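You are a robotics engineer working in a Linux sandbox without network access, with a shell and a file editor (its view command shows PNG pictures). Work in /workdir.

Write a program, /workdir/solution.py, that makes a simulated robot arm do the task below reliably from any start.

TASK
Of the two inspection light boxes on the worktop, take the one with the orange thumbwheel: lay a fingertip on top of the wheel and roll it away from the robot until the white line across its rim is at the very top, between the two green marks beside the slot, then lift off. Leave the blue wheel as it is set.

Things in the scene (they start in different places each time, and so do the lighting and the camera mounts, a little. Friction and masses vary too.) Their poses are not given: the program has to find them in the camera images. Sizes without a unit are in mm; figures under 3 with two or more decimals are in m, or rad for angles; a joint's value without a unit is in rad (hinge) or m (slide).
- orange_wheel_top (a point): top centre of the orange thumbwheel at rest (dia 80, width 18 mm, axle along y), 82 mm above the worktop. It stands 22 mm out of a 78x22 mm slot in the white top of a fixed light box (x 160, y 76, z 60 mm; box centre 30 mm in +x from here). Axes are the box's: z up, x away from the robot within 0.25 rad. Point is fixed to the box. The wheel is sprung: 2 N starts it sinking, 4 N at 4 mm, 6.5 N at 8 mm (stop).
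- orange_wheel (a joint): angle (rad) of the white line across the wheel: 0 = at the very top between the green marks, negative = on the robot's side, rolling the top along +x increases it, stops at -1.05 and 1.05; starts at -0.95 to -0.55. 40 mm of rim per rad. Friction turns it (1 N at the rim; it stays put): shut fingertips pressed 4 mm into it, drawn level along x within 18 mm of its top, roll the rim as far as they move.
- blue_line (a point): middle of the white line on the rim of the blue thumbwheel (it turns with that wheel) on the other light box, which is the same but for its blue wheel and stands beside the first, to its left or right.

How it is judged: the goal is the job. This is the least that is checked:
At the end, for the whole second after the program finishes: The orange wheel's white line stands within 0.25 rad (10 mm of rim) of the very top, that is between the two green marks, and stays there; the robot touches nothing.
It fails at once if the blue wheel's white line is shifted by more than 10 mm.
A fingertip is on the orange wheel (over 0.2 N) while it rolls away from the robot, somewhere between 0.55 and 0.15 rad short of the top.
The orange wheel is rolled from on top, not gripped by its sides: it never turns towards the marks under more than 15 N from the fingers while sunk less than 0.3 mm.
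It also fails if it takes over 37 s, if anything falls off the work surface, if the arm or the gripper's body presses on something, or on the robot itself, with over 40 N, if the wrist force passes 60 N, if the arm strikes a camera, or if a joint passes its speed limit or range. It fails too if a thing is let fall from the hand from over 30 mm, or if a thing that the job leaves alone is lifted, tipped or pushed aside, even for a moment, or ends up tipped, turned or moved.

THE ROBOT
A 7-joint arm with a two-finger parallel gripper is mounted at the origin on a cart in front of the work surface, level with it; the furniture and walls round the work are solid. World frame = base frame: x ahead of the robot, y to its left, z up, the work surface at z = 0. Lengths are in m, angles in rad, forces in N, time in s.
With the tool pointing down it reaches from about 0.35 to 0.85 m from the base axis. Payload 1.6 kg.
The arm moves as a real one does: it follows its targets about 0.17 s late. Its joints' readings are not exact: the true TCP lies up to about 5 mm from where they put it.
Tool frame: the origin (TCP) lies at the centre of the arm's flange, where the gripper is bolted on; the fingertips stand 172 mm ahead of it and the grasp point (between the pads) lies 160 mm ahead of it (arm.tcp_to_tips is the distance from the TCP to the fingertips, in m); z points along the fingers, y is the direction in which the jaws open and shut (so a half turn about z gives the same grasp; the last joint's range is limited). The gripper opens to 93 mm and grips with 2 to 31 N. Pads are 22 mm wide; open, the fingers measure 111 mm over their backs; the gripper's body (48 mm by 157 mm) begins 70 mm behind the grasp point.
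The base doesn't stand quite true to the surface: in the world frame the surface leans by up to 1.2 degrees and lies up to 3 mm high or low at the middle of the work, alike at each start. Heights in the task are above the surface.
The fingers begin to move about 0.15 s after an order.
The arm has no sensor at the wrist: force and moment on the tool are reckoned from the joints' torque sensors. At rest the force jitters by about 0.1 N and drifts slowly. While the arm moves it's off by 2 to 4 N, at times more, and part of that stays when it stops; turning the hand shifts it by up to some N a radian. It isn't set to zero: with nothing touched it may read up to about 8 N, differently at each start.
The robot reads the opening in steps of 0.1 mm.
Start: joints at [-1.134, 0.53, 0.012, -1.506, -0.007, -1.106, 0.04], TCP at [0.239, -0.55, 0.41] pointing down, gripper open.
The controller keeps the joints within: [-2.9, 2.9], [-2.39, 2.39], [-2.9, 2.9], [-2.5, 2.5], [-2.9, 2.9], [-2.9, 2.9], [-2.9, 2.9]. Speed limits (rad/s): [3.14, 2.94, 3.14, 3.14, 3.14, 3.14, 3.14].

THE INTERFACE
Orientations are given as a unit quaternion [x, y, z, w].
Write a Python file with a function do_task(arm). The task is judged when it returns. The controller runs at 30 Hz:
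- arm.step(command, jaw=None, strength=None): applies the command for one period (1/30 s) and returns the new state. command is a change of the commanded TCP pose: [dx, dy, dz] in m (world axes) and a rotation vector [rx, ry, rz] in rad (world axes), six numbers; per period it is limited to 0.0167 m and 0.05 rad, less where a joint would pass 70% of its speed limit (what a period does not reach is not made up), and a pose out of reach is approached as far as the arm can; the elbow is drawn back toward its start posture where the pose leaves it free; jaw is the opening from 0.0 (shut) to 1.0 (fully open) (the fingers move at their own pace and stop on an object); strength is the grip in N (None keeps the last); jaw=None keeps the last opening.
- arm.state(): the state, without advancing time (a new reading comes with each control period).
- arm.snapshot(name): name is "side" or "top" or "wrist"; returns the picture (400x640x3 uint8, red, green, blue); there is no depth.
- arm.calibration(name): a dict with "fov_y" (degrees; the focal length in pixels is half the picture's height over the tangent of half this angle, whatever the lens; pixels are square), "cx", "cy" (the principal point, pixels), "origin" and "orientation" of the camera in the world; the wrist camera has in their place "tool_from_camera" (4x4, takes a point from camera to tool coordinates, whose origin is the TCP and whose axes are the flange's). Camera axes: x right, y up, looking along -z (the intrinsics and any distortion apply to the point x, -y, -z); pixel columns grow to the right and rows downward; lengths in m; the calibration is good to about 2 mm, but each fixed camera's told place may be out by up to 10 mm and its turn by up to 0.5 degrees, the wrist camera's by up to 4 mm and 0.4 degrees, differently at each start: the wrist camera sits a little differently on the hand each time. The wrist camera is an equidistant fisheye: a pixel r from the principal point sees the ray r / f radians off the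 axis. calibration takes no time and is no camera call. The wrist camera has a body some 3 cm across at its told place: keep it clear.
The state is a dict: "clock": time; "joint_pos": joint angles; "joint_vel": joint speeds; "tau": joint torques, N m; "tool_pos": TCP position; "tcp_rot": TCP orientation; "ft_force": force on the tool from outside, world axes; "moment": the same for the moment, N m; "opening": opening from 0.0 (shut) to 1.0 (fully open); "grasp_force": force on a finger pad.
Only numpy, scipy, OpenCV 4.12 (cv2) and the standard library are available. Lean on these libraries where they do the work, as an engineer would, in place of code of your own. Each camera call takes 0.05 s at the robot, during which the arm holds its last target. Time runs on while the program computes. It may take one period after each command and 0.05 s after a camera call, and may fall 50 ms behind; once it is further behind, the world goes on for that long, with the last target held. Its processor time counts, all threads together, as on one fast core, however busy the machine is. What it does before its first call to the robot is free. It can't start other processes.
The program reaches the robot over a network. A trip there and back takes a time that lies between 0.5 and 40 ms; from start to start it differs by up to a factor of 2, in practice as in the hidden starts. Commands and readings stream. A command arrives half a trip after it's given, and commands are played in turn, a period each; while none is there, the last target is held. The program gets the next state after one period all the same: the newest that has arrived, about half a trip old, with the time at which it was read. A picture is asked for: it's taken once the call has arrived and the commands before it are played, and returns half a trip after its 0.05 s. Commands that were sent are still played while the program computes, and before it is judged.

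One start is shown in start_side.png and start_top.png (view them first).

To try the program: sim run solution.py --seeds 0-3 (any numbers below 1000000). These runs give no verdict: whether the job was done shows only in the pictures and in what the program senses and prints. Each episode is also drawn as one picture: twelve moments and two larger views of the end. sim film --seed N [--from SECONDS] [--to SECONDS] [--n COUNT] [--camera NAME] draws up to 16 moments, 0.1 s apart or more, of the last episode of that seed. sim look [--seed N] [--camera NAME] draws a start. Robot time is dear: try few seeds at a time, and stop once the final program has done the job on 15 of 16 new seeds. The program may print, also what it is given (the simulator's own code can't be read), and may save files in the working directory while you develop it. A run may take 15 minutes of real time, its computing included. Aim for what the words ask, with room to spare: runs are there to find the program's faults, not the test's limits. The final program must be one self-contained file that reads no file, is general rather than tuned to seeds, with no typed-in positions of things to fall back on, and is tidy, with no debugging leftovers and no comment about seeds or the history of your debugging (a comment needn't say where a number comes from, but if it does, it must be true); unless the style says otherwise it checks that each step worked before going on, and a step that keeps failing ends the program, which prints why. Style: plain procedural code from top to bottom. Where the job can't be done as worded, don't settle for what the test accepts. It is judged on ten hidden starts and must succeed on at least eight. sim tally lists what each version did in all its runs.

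View /workdir/start_side.png

View /workdir/start_top.png

```bash
cd /workdir; ls -la; sim --help; sim run --help; sim look --help; sim film --help
```

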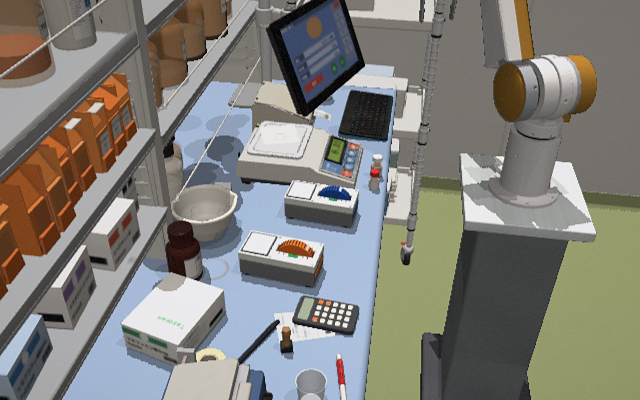

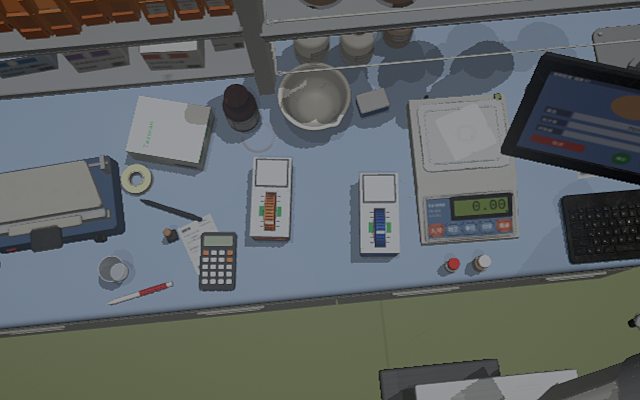

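```text
total 720
drwxr-xr-x  3 agent agent   4096 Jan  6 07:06 .
drwxr-xr-x 23 root  root    4096 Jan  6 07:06 ..
drwxr-xr-x  2 agent agent   4096 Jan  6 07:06 pics
-rw-r--r--  1 agent agent 428478 Jan  1  1970 start_side.png
-rw-r--r--  1 agent agent 292693 Jan  1  1970 start_top.png
usage: sim [-h] {run,look,film,tally} ...

positional arguments:
  {run,look,film,tally}

options:
  -h, --help            show this help message and exit
usage: sim run [-h] [--seeds SEEDS] [--film] program

positional arguments:
  program

options:
  -h, --help     show this help message and exit
  --seeds SEEDS
  --film
usage: sim look [-h] [--seed SEED] [--camera CAMERA]

options:
  -h, --help       show this help message and exit
  --seed SEED
  --camera CAMERA
usage: sim film [-h] [--seed SEED] [--from START] [--to STOP] [--n N]
                [--camera CAMERA]

options:
  -h, --help       show this help message and exit
  --seed SEED
  --from START
  --to STOP
  --n N
  --camera CAMERA
```

```bash
cd /workdir; for s in 1 2 3 4; do sim look --seed $s; done; sim look --seed 1 --camera wrist; ls pics; python3 -c "import cv2,scipy,numpy;print(cv2.__version__,scipy.__version__,numpy.__version__)"; nproc
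```

```text
picture: /workdir/pics/look_1.png
picture: /workdir/pics/look_2.png
picture: /workdir/pics/look_3.png
picture: /workdir/pics/look_4.png
picture: /workdir/pics/look_5.png
look_1.png
look_2.png
look_3.png
look_4.png
look_5.png
4.12.0 1.16.1 2.3.5
4
```

View /workdir/pics/look_1.png

View /workdir/pics/look_2.png

View /workdir/pics/look_3.png

View /workdir/pics/look_5.png

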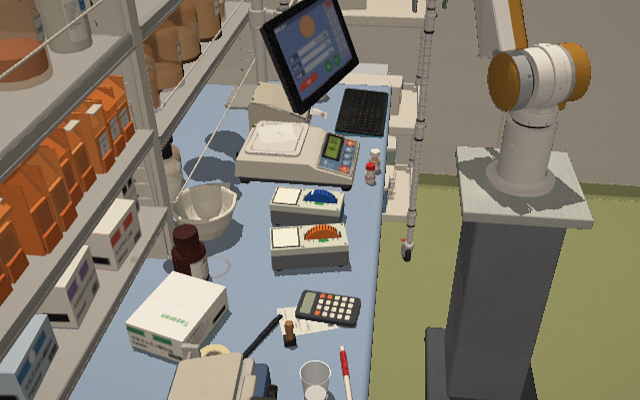

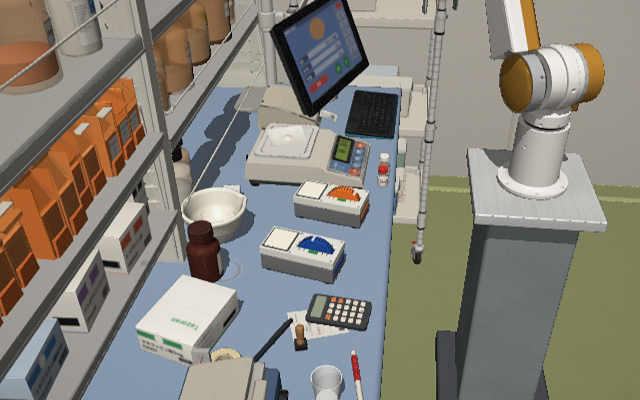

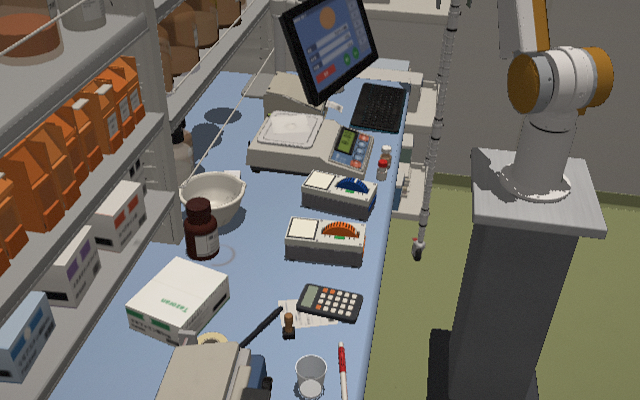

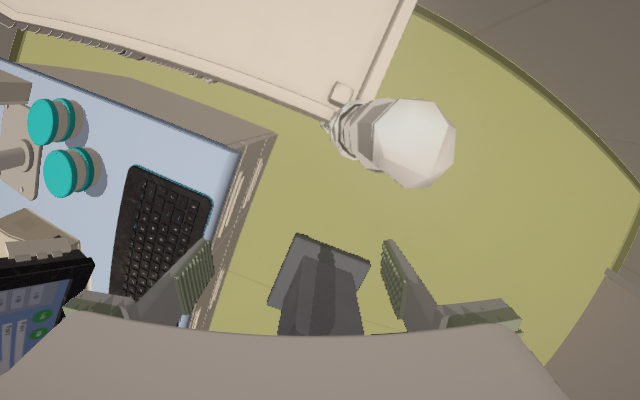

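```bash
cd /workdir; mkdir -p d; cat > probe.py <<'E'
import numpy as np, cv2, pickle, time
def do_task(arm):
    s=arm.state(); print(s); print(arm.tcp_to_tips, [a for a in dir(arm) if not a.startswith('_')])
    D={'s':s}
    for n in ['top','side','wrist']:
        c=arm.calibration(n); print(n,c); D[n]=(c,arm.snapshot(n))
    pickle.dump(D,open('/workdir/d/p_%d.pkl'%int(time.time()*1000),'wb'))
E
sim run probe.py --seeds 0-3; ls d pics
```

```text
seed 0: ran (1.57 s)
  peaks (forces smoothed over 0.04 s; joint_speed as a share of its limit): {'wrist_N': 0.02, 'joint_speed': 0.0}
  printed:
    {'clock': 0.0, 'joint_pos': array([-1.13379765,  0.52991622,  0.01187496, -1.50565084, -0.00658   ,
           -1.10614103,  0.04040367]), 'joint_vel': array([-0.00216786, -0.00116952, -0.00209689,  0.00056696,  0.00118722,
            0.00236158,  0.00034766]), 'tau': array([ -2.33291452, -34.1766115 ,  -3.24610414,  12.11154858,
            -1.32382952,   0.57904273,   0.13354495]), 'tool_pos': array([ 0.23908703, -0.55028716,  0.40999517]), 'tcp_rot': array([ 8.36186937e-01, -5.48444528e-01, -1.56500841e-06, -7.09505354e-05]), 'ft_force': array([ 2.48289945,  2.91243204, -4.75969176]), 'moment': array([ 0.47059583, -0.19439876,  0.12488749]), 'grasp_force': 0.0, 'opening': 1.000139455052564}
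    0.1715 ['IKError', 'calibration', 'snapshot', 'state', 'step', 'tcp_to_tips']
    top {'fov_y': 31.95395809793994, 'cx': 330.05306977308345, 'cy': 209.27888558989153, 'origin': array([0.24599977, 0.30964247, 1.38741219]), 'orientation': array([-0.07084067,  0.06563225,  0.70415198, -0.70345149])}
    side {'fov_y': 35.601856682952295, 'cx': 319.61073829177116, 'cy': 201.9474665662765, 'origin': array([0.31574152, 1.37780545, 0.84261513]), 'orientation': array([-0.03660614,  0.46497287,  0.88249184, -0.06056703])}
    wrist {'fov_y': 65.70646984690485, 'cx': 319.630320159073, 'cy': 199.37861294383572, 'tool_from_camera': array([[ 9.70436927e-04,  9.62585129e-01,  2.70977724e-01,
             7.29354255e-02],
           [ 9.99999421e-01, -8.08123791e-04, -7.10569185e-04,
             1.11316203e-02],
           [-4.64999785e-04,  2.70978257e-01, -9.62585356e-01,
             2.06300255e-02],
           [ 0.00000000e+00,  0.00000000e+00,  0.00000000e+00,
             1.00000000e+00]])}
seed 1: ran (1.55 s)
  peaks (forces smoothed over 0.04 s; joint_speed as a share of its limit): {'wrist_N': 0.02, 'joint_speed': 0.0}
  printed:
    {'clock': 0.0, 'joint_pos': array([-1.13379521,  0.52991846,  0.01187155, -1.50565327, -0.00657931,
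           -1.10613456,  0.04039884]), 'joint_vel': array([-0.0018423 , -0.00034273,  0.00215061,  0.00249293,  0.00146667,
            0.0006717 ,  0.00098548]), 'tau': array([  0.93085114, -32.43628166,  -0.78943788,   8.99726915,
            -0.19442297,  -0.42129727,  -0.04209265]), 'tool_pos': array([ 0.2390871 , -0.55028727,  0.40999313]), 'tcp_rot': array([ 8.36188044e-01, -5.48442841e-01, -1.08096324e-06, -7.00375765e-05]), 'ft_force': array([-0.08007941, -4.10244762, -1.26312611]), 'moment': array([ 0.00661031,  0.00471932, -0.04363833]), 'grasp_force': 0.0, 'opening': 1.000139455052564}
    0.1715 ['IKError', 'calibration', 'snapshot', 'state', 'step', 'tcp_to_tips']
    top {'fov_y': 31.95395809793994, 'cx': 330.05306977308345, 'cy': 209.27888558989153, 'origin': array([0.24081465, 0.30053512, 1.37967497]), 'orientation': array([-0.06219693,  0.05722856,  0.71146135, -0.69762396])}
    side {'fov_y': 35.601856682952295, 'cx': 319.61073829177116, 'cy': 201.9474665662765, 'origin': array([0.33347926, 1.38215569, 0.8663081 ]), 'orientation': array([-0.03023143,  0.4592492 ,  0.88617554, -0.05356447])}
    wrist {'fov_y': 65.70646984690485, 'cx': 319.630320159073, 'cy': 199.37861294383572, 'tool_from_camera': array([[ 9.70436927e-04,  9.62585129e-01,  2.70977724e-01,
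             7.29356478e-02],
           [ 9.99999421e-01, -8.08123791e-04, -7.10569185e-04,
             1.11293122e-02],
           [-4.64999785e-04,  2.70978257e-01, -9.62585356e-01,
             2.06306772e-02],
           [ 0.00000000e+00,  0.00000000e+00,  0.00000000e+00,
             1.00000000e+00]])}
seed 2: ran (1.54 s)
  peaks (forces smoothed over 0.04 s; joint_speed as a share of its limit): {'wrist_N': 0.02, 'joint_speed': 0.0}
  printed:
    {'clock': 0.0, 'joint_pos': array([-1.13379192,  0.52991854,  0.01187312, -1.50565107, -0.00658197,
           -1.1061326 ,  0.04040047]), 'joint_vel': array([ 0.00144625,  0.00054554,  0.00108107, -0.00105608,  0.00119184,
           -0.00046426,  0.0002973 ]), 'tau': array([ 5.31661522e-02, -3.38605164e+01, -1.56227455e+00,  1.10441604e+01,
           -8.46173849e-01, -4.10251441e-02,  2.92271619e-02]), 'tool_pos': array([ 0.23908976, -0.55028732,  0.40999386]), 'tcp_rot': array([ 8.36189195e-01, -5.48441087e-01,  2.65047559e-07, -6.83049545e-05]), 'ft_force': array([-0.20226636, -0.47312852, -4.43750734]), 'moment': array([ 0.12144604, -0.32737443,  0.02701782]), 'grasp_force': 0.0, 'opening': 1.000139455052564}
    0.1715 ['IKError', 'calibration', 'snapshot', 'state', 'step', 'tcp_to_tips']
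    top {'fov_y': 31.95395809793994, 'cx': 330.05306977308345, 'cy': 209.27888558989153, 'origin': array([0.23065478, 0.29078053, 1.41294043]), 'orientation': array([-0.07280465,  0.06148297,  0.71485696, -0.69274732])}
    side {'fov_y': 35.601856682952295, 'cx': 319.61073829177116, 'cy': 201.9474665662765, 'origin': array([0.33965712, 1.37960745, 0.86206676]), 'orientation': array([-0.0422475 ,  0.45688589,  0.88671519, -0.05662694])}
    wrist {'fov_y': 65.70646984690485, 'cx': 319.630320159073, 'cy': 199.37861294383572, 'tool_from_camera': array([[ 9.70436927e-04,  9.62585129e-01,  2.70977724e-01,
             7.29354388e-02],
           [ 9.99999421e-01, -8.08123791e-04, -7.10569185e-04,
             1.11254583e-02],
           [-4.64999785e-04,  2.70978257e-01, -9.62585356e-01,
             2.06319750e-02],
           [ 0.00000000e+00,  0.00000000e+00,  0.00000000e+00,
             1.00000000e+00]])}
seed 3: ran (1.55 s)
  peaks (forces smoothed over 0.04 s; joint_speed as a share of its limit): {'wrist_N': 0.02, 'joint_speed': 0.0}
  printed:
    {'clock': 0.0, 'joint_pos': array([-1.13379429,  0.5299181 ,  0.01187068, -1.50565135, -0.00657602,
           -1.10613585,  0.04040124]), 'joint_vel': array([ 2.84151855e-04,  9.84921807e-04, -6.92454475e-04, -5.37725036e-04,
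            1.13247604e-04, -2.37278744e-03,  6.97400827e-06]), 'tau': array([ -1.40334072, -29.97357303,  -2.19446593,   8.93594132,
            -0.63613087,  -0.0322153 ,   0.08542728]), 'tool_pos': array([ 0.23908769, -0.55028726,  0.40999392]), 'tcp_rot': array([ 8.36187026e-01, -5.48444394e-01, -1.66580177e-08, -7.08510714e-05]), 'ft_force': array([1.77780895, 0.87279718, 1.88475361]), 'moment': array([-0.02452334, -0.13237297,  0.07413023]), 'grasp_force': 0.0, 'opening': 1.000139455052564}
    0.1715 ['IKError', 'calibration', 'snapshot', 'state', 'step', 'tcp_to_tips']
    top {'fov_y': 31.95395809793994, 'cx': 330.05306977308345, 'cy': 209.27888558989153, 'origin': array([0.24542865, 0.29066   , 1.40698473]), 'orientation': array([-0.06610289,  0.05821347,  0.70901129, -0.69967463])}
    side {'fov_y': 35.601856682952295, 'cx': 319.61073829177116, 'cy': 201.9474665662765, 'origin': array([0.31529744, 1.37896143, 0.85950065]), 'orientation': array([-0.03091424,  0.4579676 ,  0.88444993, -0.0840137 ])}
    wrist {'fov_y': 65.70646984690485, 'cx': 319.630320159073, 'cy': 199.37861294383572, 'tool_from_camera': array([[ 9.70436927e-04,  9.62585129e-01,  2.70977724e-01,
             7.29360613e-02],
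           [ 9.99999421e-01, -8.08123791e-04, -7.10569185e-04,
             1.11297813e-02],
           [-4.64999785e-04,  2.70978257e-01, -9.62585356e-01,
             2.06303616e-02],
           [ 0.00000000e+00,  0.00000000e+00,  0.00000000e+00,
             1.00000000e+00]])}
4 run
d:
p_1799219283027.pkl
p_1799219283194.pkl
p_1799219284995.pkl
p_1799219285423.pkl

pics:
look_1.png
look_2.png
look_3.png
look_4.png
look_5.png
```

```bash
cd /workdir; cat > g.py <<'E'
import numpy as np, cv2, pickle, glob
from scipy.spatial.transform import Rotation as R
fs=sorted(glob.glob('d/p_*.pkl'))
Ds=[pickle.load(open(f,'rb')) for f in fs]
def ray(c,u,v):
    f=200/np.tan(np.radians(c['fov_y'])/2)
    return R.from_quat(c['orientation']).apply([(u-c['cx'])/f,-(v-c['cy'])/f,-1])
def hit(c,u,v,z):
    r=ray(c,u,v); return c['origin']+r*(z-c['origin'][2])/r[2]
def tri(D,a,b):
    A=0;B=0
    for n,p in (('top',a),('side',b)):
        r=ray(D[n][0],*p); r/=np.linalg.norm(r); M=np.eye(3)-np.outer(r,r); A=A+M;B=B+M@D[n][0]['origin']
    return np.linalg.solve(A,B)
if __name__=='__main__':
    cv2.imwrite('d/a.png',np.vstack([np.hstack([D['top'][1],D['side'][1]]) for D in Ds])[...,::-1])
    cv2.imwrite('d/b.png',np.hstack([cv2.resize(D['top'][1][130:290,220:430],None,fx=4,fy=4,interpolation=cv2.INTER_CUBIC) for D in Ds[:2]])[...,::-1])
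    for D in Ds: print(D['top'][0]['origin'],[hit(D['top'][0],u,v,.07).round(3) for u,v in[(270,210),(380,228)]])
E
python3 g.py
```

View /workdir/d/a.png

View /workdir/d/b.png

```text
[0.24081465 0.30053512 1.37967497] [array([0.465, 0.422, 0.07 ]), array([0.427, 0.214, 0.07 ])]
[0.24542865 0.29066    1.40698473] [array([0.484, 0.421, 0.07 ]), array([0.445, 0.208, 0.07 ])]
[0.23065478 0.29078053 1.41294043] [array([0.492, 0.426, 0.07 ]), array([0.449, 0.212, 0.07 ])]
[0.24599977 0.30964247 1.38741219] [array([0.503, 0.435, 0.07 ]), array([0.467, 0.224, 0.07 ])]
```

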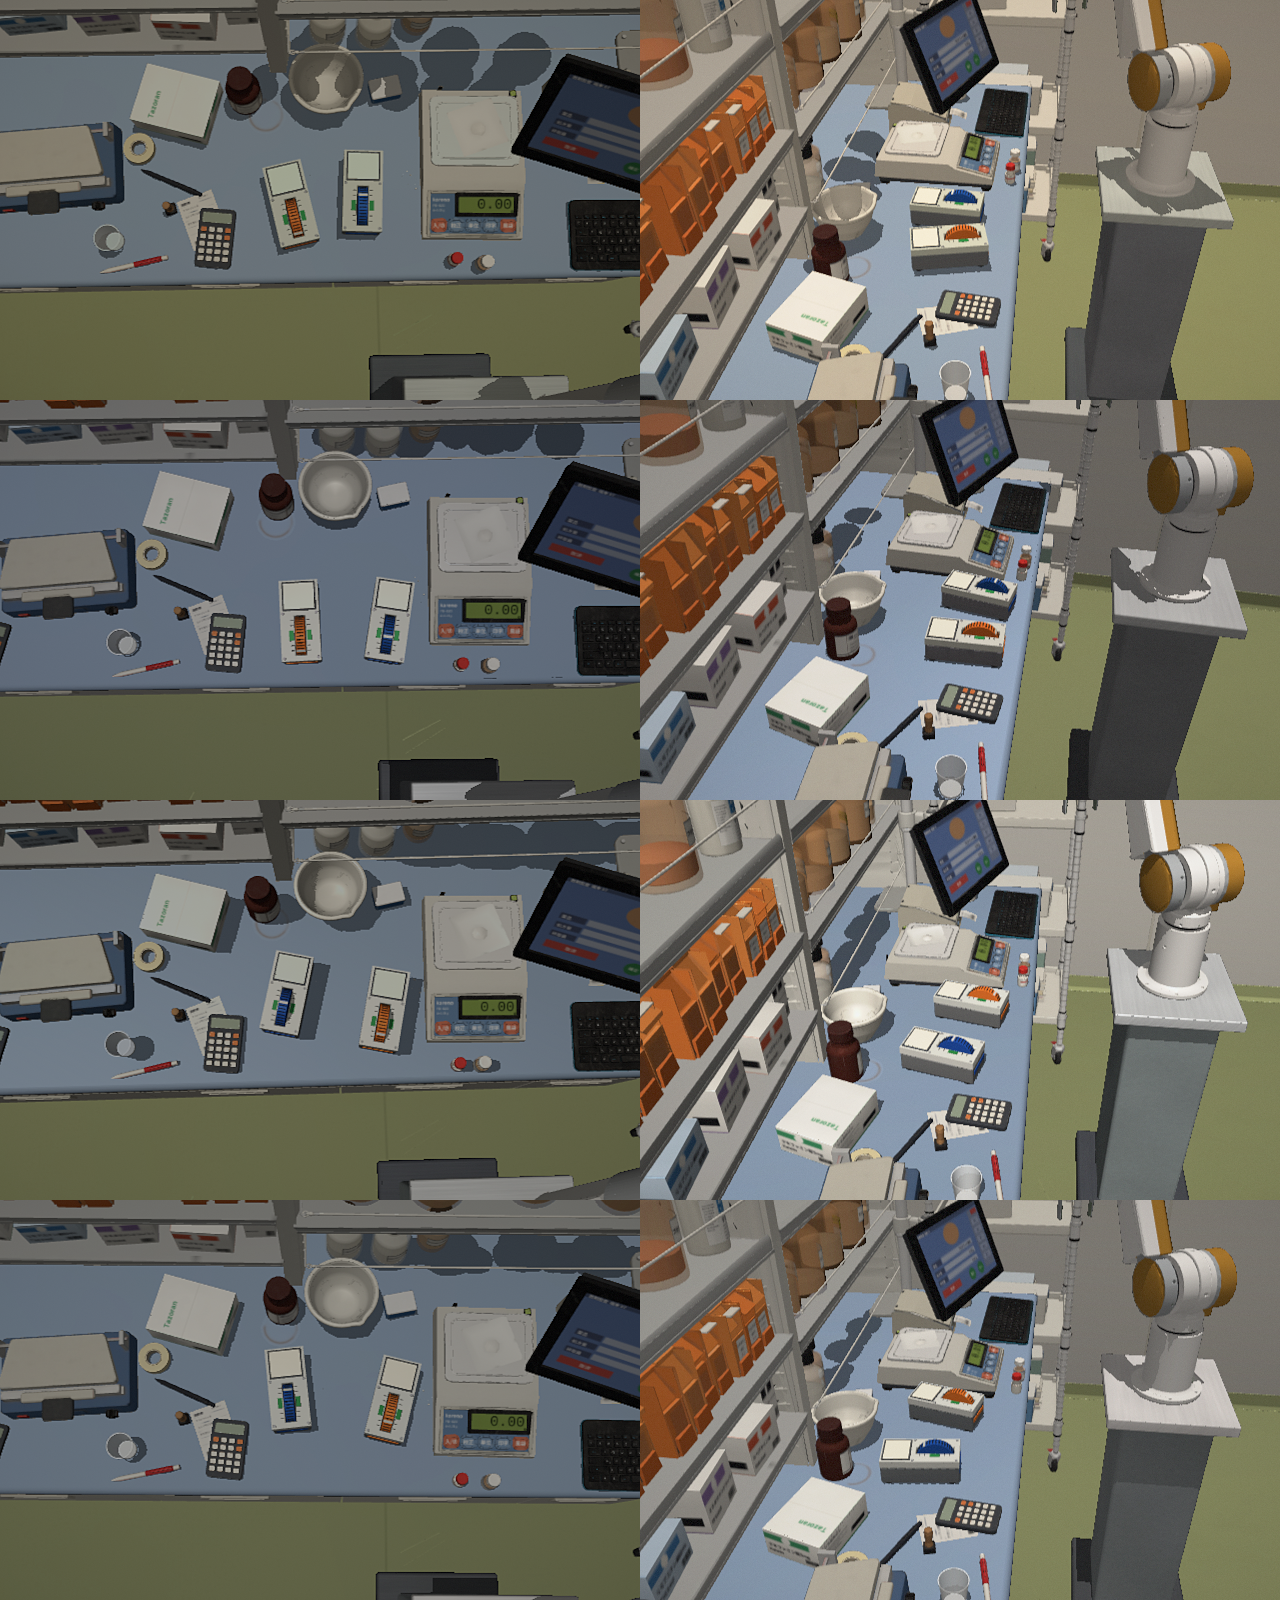

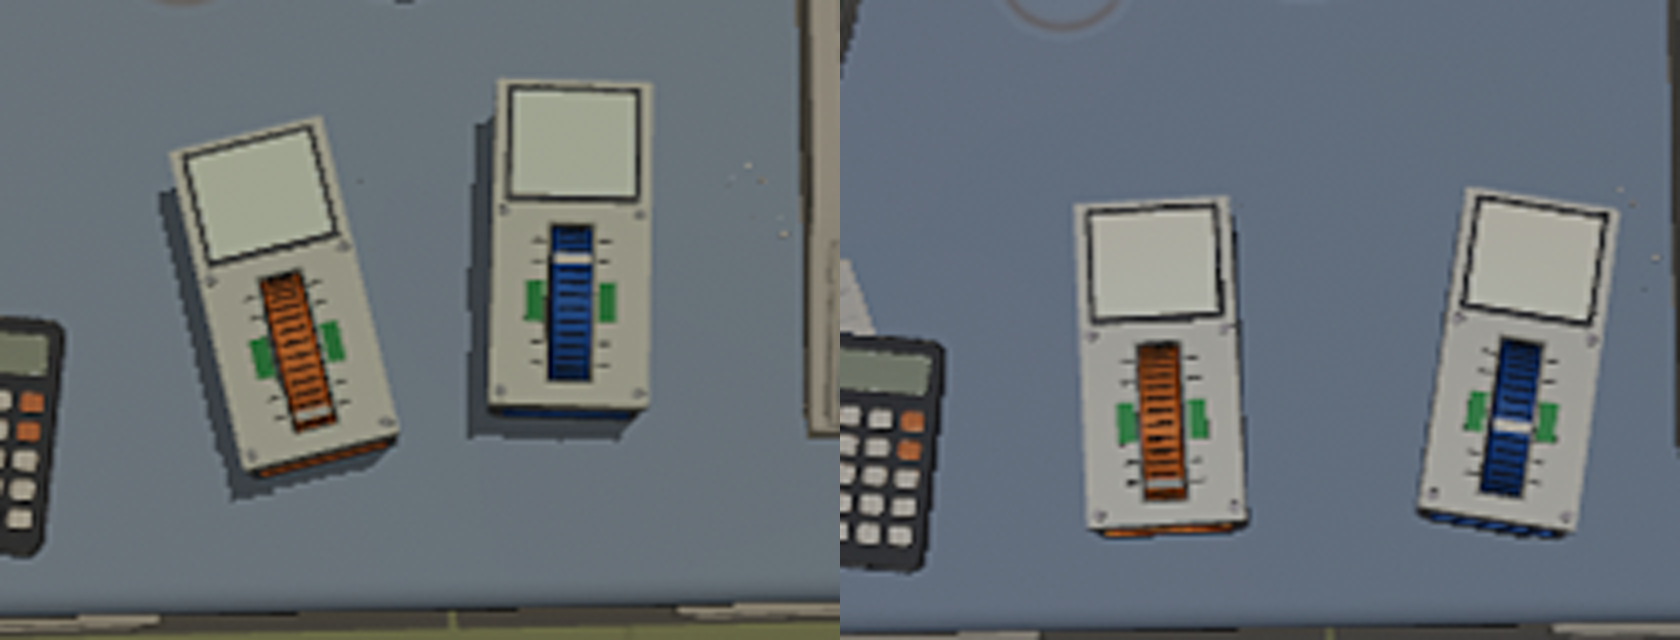

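```bash
cd /workdir; cat > g2.py <<'E'
from g import *
D=Ds[1]
print('monitor near-left bottom',tri(D,(519,163),(307,103)))
print('monitor left top',tri(D,(565,63),(279,18)))
print('shelf post foot',hit(D['side'][0],170,243,0), hit(D['top'][0],288,80,0))
print('bench edge',hit(D['top'][0],100,290,0),hit(D['top'][0],600,280,0))
c=D['side'][0]
for p in [(377,62),(362,0)]:
    r=ray(c,*p)
    print([ (c['origin']+r*(y-c['origin'][1])/r[1]).round(3) for y in (-.25,-.35,-.45)])
# post
for p in [(417,258),(445,60),(455,0)]:
    r=ray(c,*p)
    print('post',[ (c['origin']+r*(y-c['origin'][1])/r[1]).round(3) for y in (-.6,-.7)])
c=D['wrist'][0];T=c['tool_from_camera'];Rt=R.from_quat(D['s']['tcp_rot']).as_matrix()
f=200/np.tan(np.radians(c['fov_y'])/2);print(f)
o=D['s']['tool_pos']+Rt@T[:3,3];print(o,Rt)
for u,v in [(410,140),(335,125),(90,262)]:
    x=(u-c['cx'])/f;y=(v-c['cy'])/f;t=np.hypot(x,y);d=Rt@T[:3,:3]@np.array([x/t*np.sin(t),-y/t*np.sin(t),-np.cos(t)])
    print([(o+d*k).round(3) for k in(.1,.2,.4,.6)])
E
python3 g2.py
```

```text
monitor near-left bottom [ 0.57179306 -0.04936187  0.13603536]
monitor left top [ 0.66592801 -0.07653745  0.34545485]
shelf post foot [0.80056929 0.40169273 0.        ] [0.77506948 0.39053209 0.        ]
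bench edge [0.33744622 0.76993852 0.        ] [ 0.34439092 -0.23332072  0.        ]
[array([ 0.432, -0.25 ,  0.184]), array([ 0.439, -0.35 ,  0.142]), array([ 0.446, -0.45 ,  0.101])]
[array([ 0.484, -0.25 ,  0.35 ]), array([ 0.494, -0.35 ,  0.319]), array([ 0.505, -0.45 ,  0.288])]
post [array([ 0.232, -0.6  , -0.782]), array([ 0.227, -0.7  , -0.865])]
post [array([ 0.236, -0.6  ,  0.067]), array([ 0.232, -0.7  ,  0.027])]
post [array([ 0.232, -0.6  ,  0.263]), array([ 0.228, -0.7  ,  0.233])]
309.70691628693146
[ 0.25794001 -0.62161638  0.38935657] [[ 3.98417494e-01 -9.17204173e-01  7.76878874e-05]
 [-9.17204173e-01 -3.98417484e-01  1.18507765e-04]
 [-7.77436042e-05 -1.18471221e-04 -9.99999990e-01]]
[array([ 0.229, -0.626,  0.294]), array([ 0.2  , -0.631,  0.198]), array([ 0.141, -0.64 ,  0.007]), array([ 0.083, -0.65 , -0.184])]
[array([ 0.252, -0.62 ,  0.29 ]), array([ 0.246, -0.619,  0.19 ]), array([ 0.234, -0.617, -0.01 ]), array([ 0.223, -0.615, -0.21 ])]
[array([ 0.305, -0.561,  0.325]), array([ 0.351, -0.5  ,  0.261]), array([ 0.445, -0.379,  0.132]), array([ 0.538, -0.257,  0.004])]
```

```bash
cd /workdir; cat > common.py <<'E'
import numpy as np, cv2, pickle, time
from scipy.spatial.transform import Rotation as R
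def coarse(img,c):
    f=200/np.tan(np.radians(c['fov_y'])/2)
    def hit(u,v,z):
        r=R.from_quat(c['orientation']).apply([(u-c['cx'])/f,-(v-c['cy'])/f,-1]); return c['origin']+r*(z-c['origin'][2])/r[2]
    hsv=cv2.cvtColor(img,cv2.COLOR_RGB2HSV)
    g=cv2.inRange(hsv,(50,90,40),(85,255,255)); o=cv2.inRange(hsv,(5,130,40),(22,255,255))
    n,l,st,ce=cv2.connectedComponentsWithStats(g)
    P=[(ce[i],hit(*ce[i],.06)) for i in range(1,n) if st[i,4]>=15]
    out=[]
    for a,A in P:
        for b,B in P:
            d=A-B
            if .025<d[1]<.045 and abs(d[0])<.015:
                u,v=np.round((a+b)/2).astype(int)
                out.append(((o[v-4:v+5,u-2:u+3]>0).mean(),(A+B)/2,np.arctan2(-d[0],d[1]),np.linalg.norm(d)))
    out.sort(key=lambda x:-x[0]); return out
def down(yaw): return R.from_euler('z',yaw)*R.from_euler('x',np.pi)
E
cat > probe.py <<'E'
exec(open('/workdir/common.py').read())
from scipy.interpolate import CubicSpline
def do_task(arm):
    s=arm.state(); D={'log':[],'w':[]}
    c=arm.calibration('top'); im=arm.snapshot('top'); D['top']=(c,im); D['wc']=arm.calibration('wrist')
    out=coarse(im,c); print(out); _,W,yaw,_=out[0]; D['W']=W;D['yaw']=yaw
    def snap(tag):
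        im=arm.snapshot('wrist'); D['w'].append((tag,arm.state(),im))
    snap('start')
    y0=np.arctan2(*R.from_quat(s['tcp_rot']).as_matrix()[1::-1,0])
    cur=np.r_[s['tool_pos'],y0]
    def step(q,jaw=None,tag=''):
        d=q-cur; st=arm.step([*d[:3],0,0,d[3]],jaw=jaw); cur[:]=q; D['log'].append((tag,cur.copy(),st)); return st
    def go(q,T,jaw=None,tag=''):
        a=cur.copy();n=int(T*30)
        for t in np.arange(1,n+1)/n: step(a+(q-a)*(3*t*t-2*t**3),jaw,tag)
    def hold(n,jaw=None,tag=''):
        for i in range(n): st=step(cur.copy(),jaw,tag)
        return st
    ex=np.array([np.cos(yaw),np.sin(yaw),0])
    look=np.r_[(W-ex*.07)[:2],.30,yaw]
    pts=np.array([cur,[.27,-.45,.47,-1.0],[.36,-.22,.50,-.6],[.40,.02,.47,-.2+yaw/2],[*look[:2]-[0,.04],.37,yaw],look])
    L=np.r_[0,np.cumsum(np.linalg.norm(np.diff(pts[:,:3],axis=0),axis=1))]
    sp=CubicSpline(L/L[-1],pts); n=135
    for t in np.arange(1,n+1)/n: step(sp(3*t*t-2*t**3))
    st=hold(15); print(cur,st['tool_pos'],st['joint_pos'],(R.from_quat(st['tcp_rot'])*down(yaw).inv()).as_rotvec())
    snap('open'); hold(35,0.0); snap('shut')
    go(np.r_[W[:2],.082+.1715+.02,yaw],1.0); hold(15); snap('above')
    go(cur-[0,0,.006,0],.5)
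    F=[]
    for i in range(150):
        st=step(cur-[0,0,.0002,0],tag='down'); F.append(st['ft_force'][2])
        if i>20 and F[-1]-np.mean(F[12:20])>9: break
    hold(15,tag='hold'); snap('pressed')
    for i in range(20): step(cur+[0,0,.0002,0],tag='up')
    hold(15,tag='hold2'); snap('half')
    go(cur+np.r_[ex*.015,0],1.0,tag='roll'); hold(15,tag='hold3'); snap('rolled')
    go(cur+[0,0,.03,0],1.0,tag='lift'); go(look,1.0); hold(15); snap('after')
    pickle.dump(D,open('/workdir/d/q_%d.pkl'%int(time.time()*1000),'wb'))
E
python3 -c "
from g import *; from common import *
for D in Ds: print(coarse(D['top'][1],D['top'][0]))"
sim run probe.py --seeds 0-1
```

```text
[(np.float64(1.0), array([0.45264079, 0.37693848, 0.06      ]), np.float64(0.2242897338299224), np.float64(0.03451640191513464)), (np.float64(0.0), array([0.47353356, 0.24545263, 0.06      ]), np.float64(-0.03623521934014952), np.float64(0.03477997830395981))]
[(np.float64(0.8888888888888888), array([0.4355615 , 0.36293383, 0.06      ]), np.float64(0.051659120947990377), np.float64(0.03490861515189493)), (np.float64(0.0), array([0.43535873, 0.19354541, 0.06      ]), np.float64(-0.17353526600454203), np.float64(0.0348096965030876))]
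[(np.float64(1.0), array([0.46274037, 0.20755425, 0.06      ]), np.float64(-0.22275511612229112), np.float64(0.034797318062513356)), (np.float64(0.0), array([0.50087129, 0.40106549, 0.06      ]), np.float64(-0.23833207586532942), np.float64(0.03511834518189932))]
[(np.float64(1.0), array([0.50081635, 0.20452983, 0.06      ]), np.float64(-0.24189742840571457), np.float64(0.03530231404091378)), (np.float64(0.0), array([0.52082123, 0.39979743, 0.06      ]), np.float64(0.08639152561998713), np.float64(0.03507935060600517))]
seed 0: ran (19.91 s)
  peaks (forces smoothed over 0.04 s; joint_speed as a share of its limit): {'wrist_N': 15.15, 'joint_speed': 0.17}
  printed:
    [(np.float64(1.0), array([0.50081635, 0.20452983, 0.06      ]), np.float64(-0.24189742840571457), np.float64(0.03530231404091378)), (np.float64(0.0), array([0.52082123, 0.39979743, 0.06      ]), np.float64(0.08639152561998713), np.float64(0.03507935060600517))]
    [ 0.43285438  0.221298    0.3        -0.24189743] [0.43275951 0.221089   0.30037487] [ 0.38743245  0.46082985  0.17120694 -1.99034448 -0.11832744 -0.69918357
      0.8739376 ] [ 8.76862560e-05 -5.62978963e-04 -2.65798652e-04]
seed 1: ran (20.96 s, 0.07 s of it while the program computed)
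  peaks (forces smoothed over 0.04 s; joint_speed as a share of its limit): {'wrist_N': 5.89, 'joint_speed': 0.21}
  printed:
    [(np.float64(1.0), array([0.45264079, 0.37693848, 0.06      ]), np.float64(0.2242897338299224), np.float64(0.03451640191513464)), (np.float64(0.0), array([0.47353356, 0.24545263, 0.06      ]), np.float64(-0.03623521934014952), np.float64(0.03477997830395981))]
    [0.38439413 0.3613695  0.3        0.22428973] [0.38442546 0.3612443  0.30057575] [ 0.62523464  0.51200026  0.23433252 -1.89196284 -0.16713138 -0.75540644
      0.72843552] [ 0.00051432 -0.00086963 -0.00021939]
seed 0 drawn, picture: /workdir/pics/film_6_0.png
seed 1 drawn, picture: /workdir/pics/film_6_1.png
2 run
```

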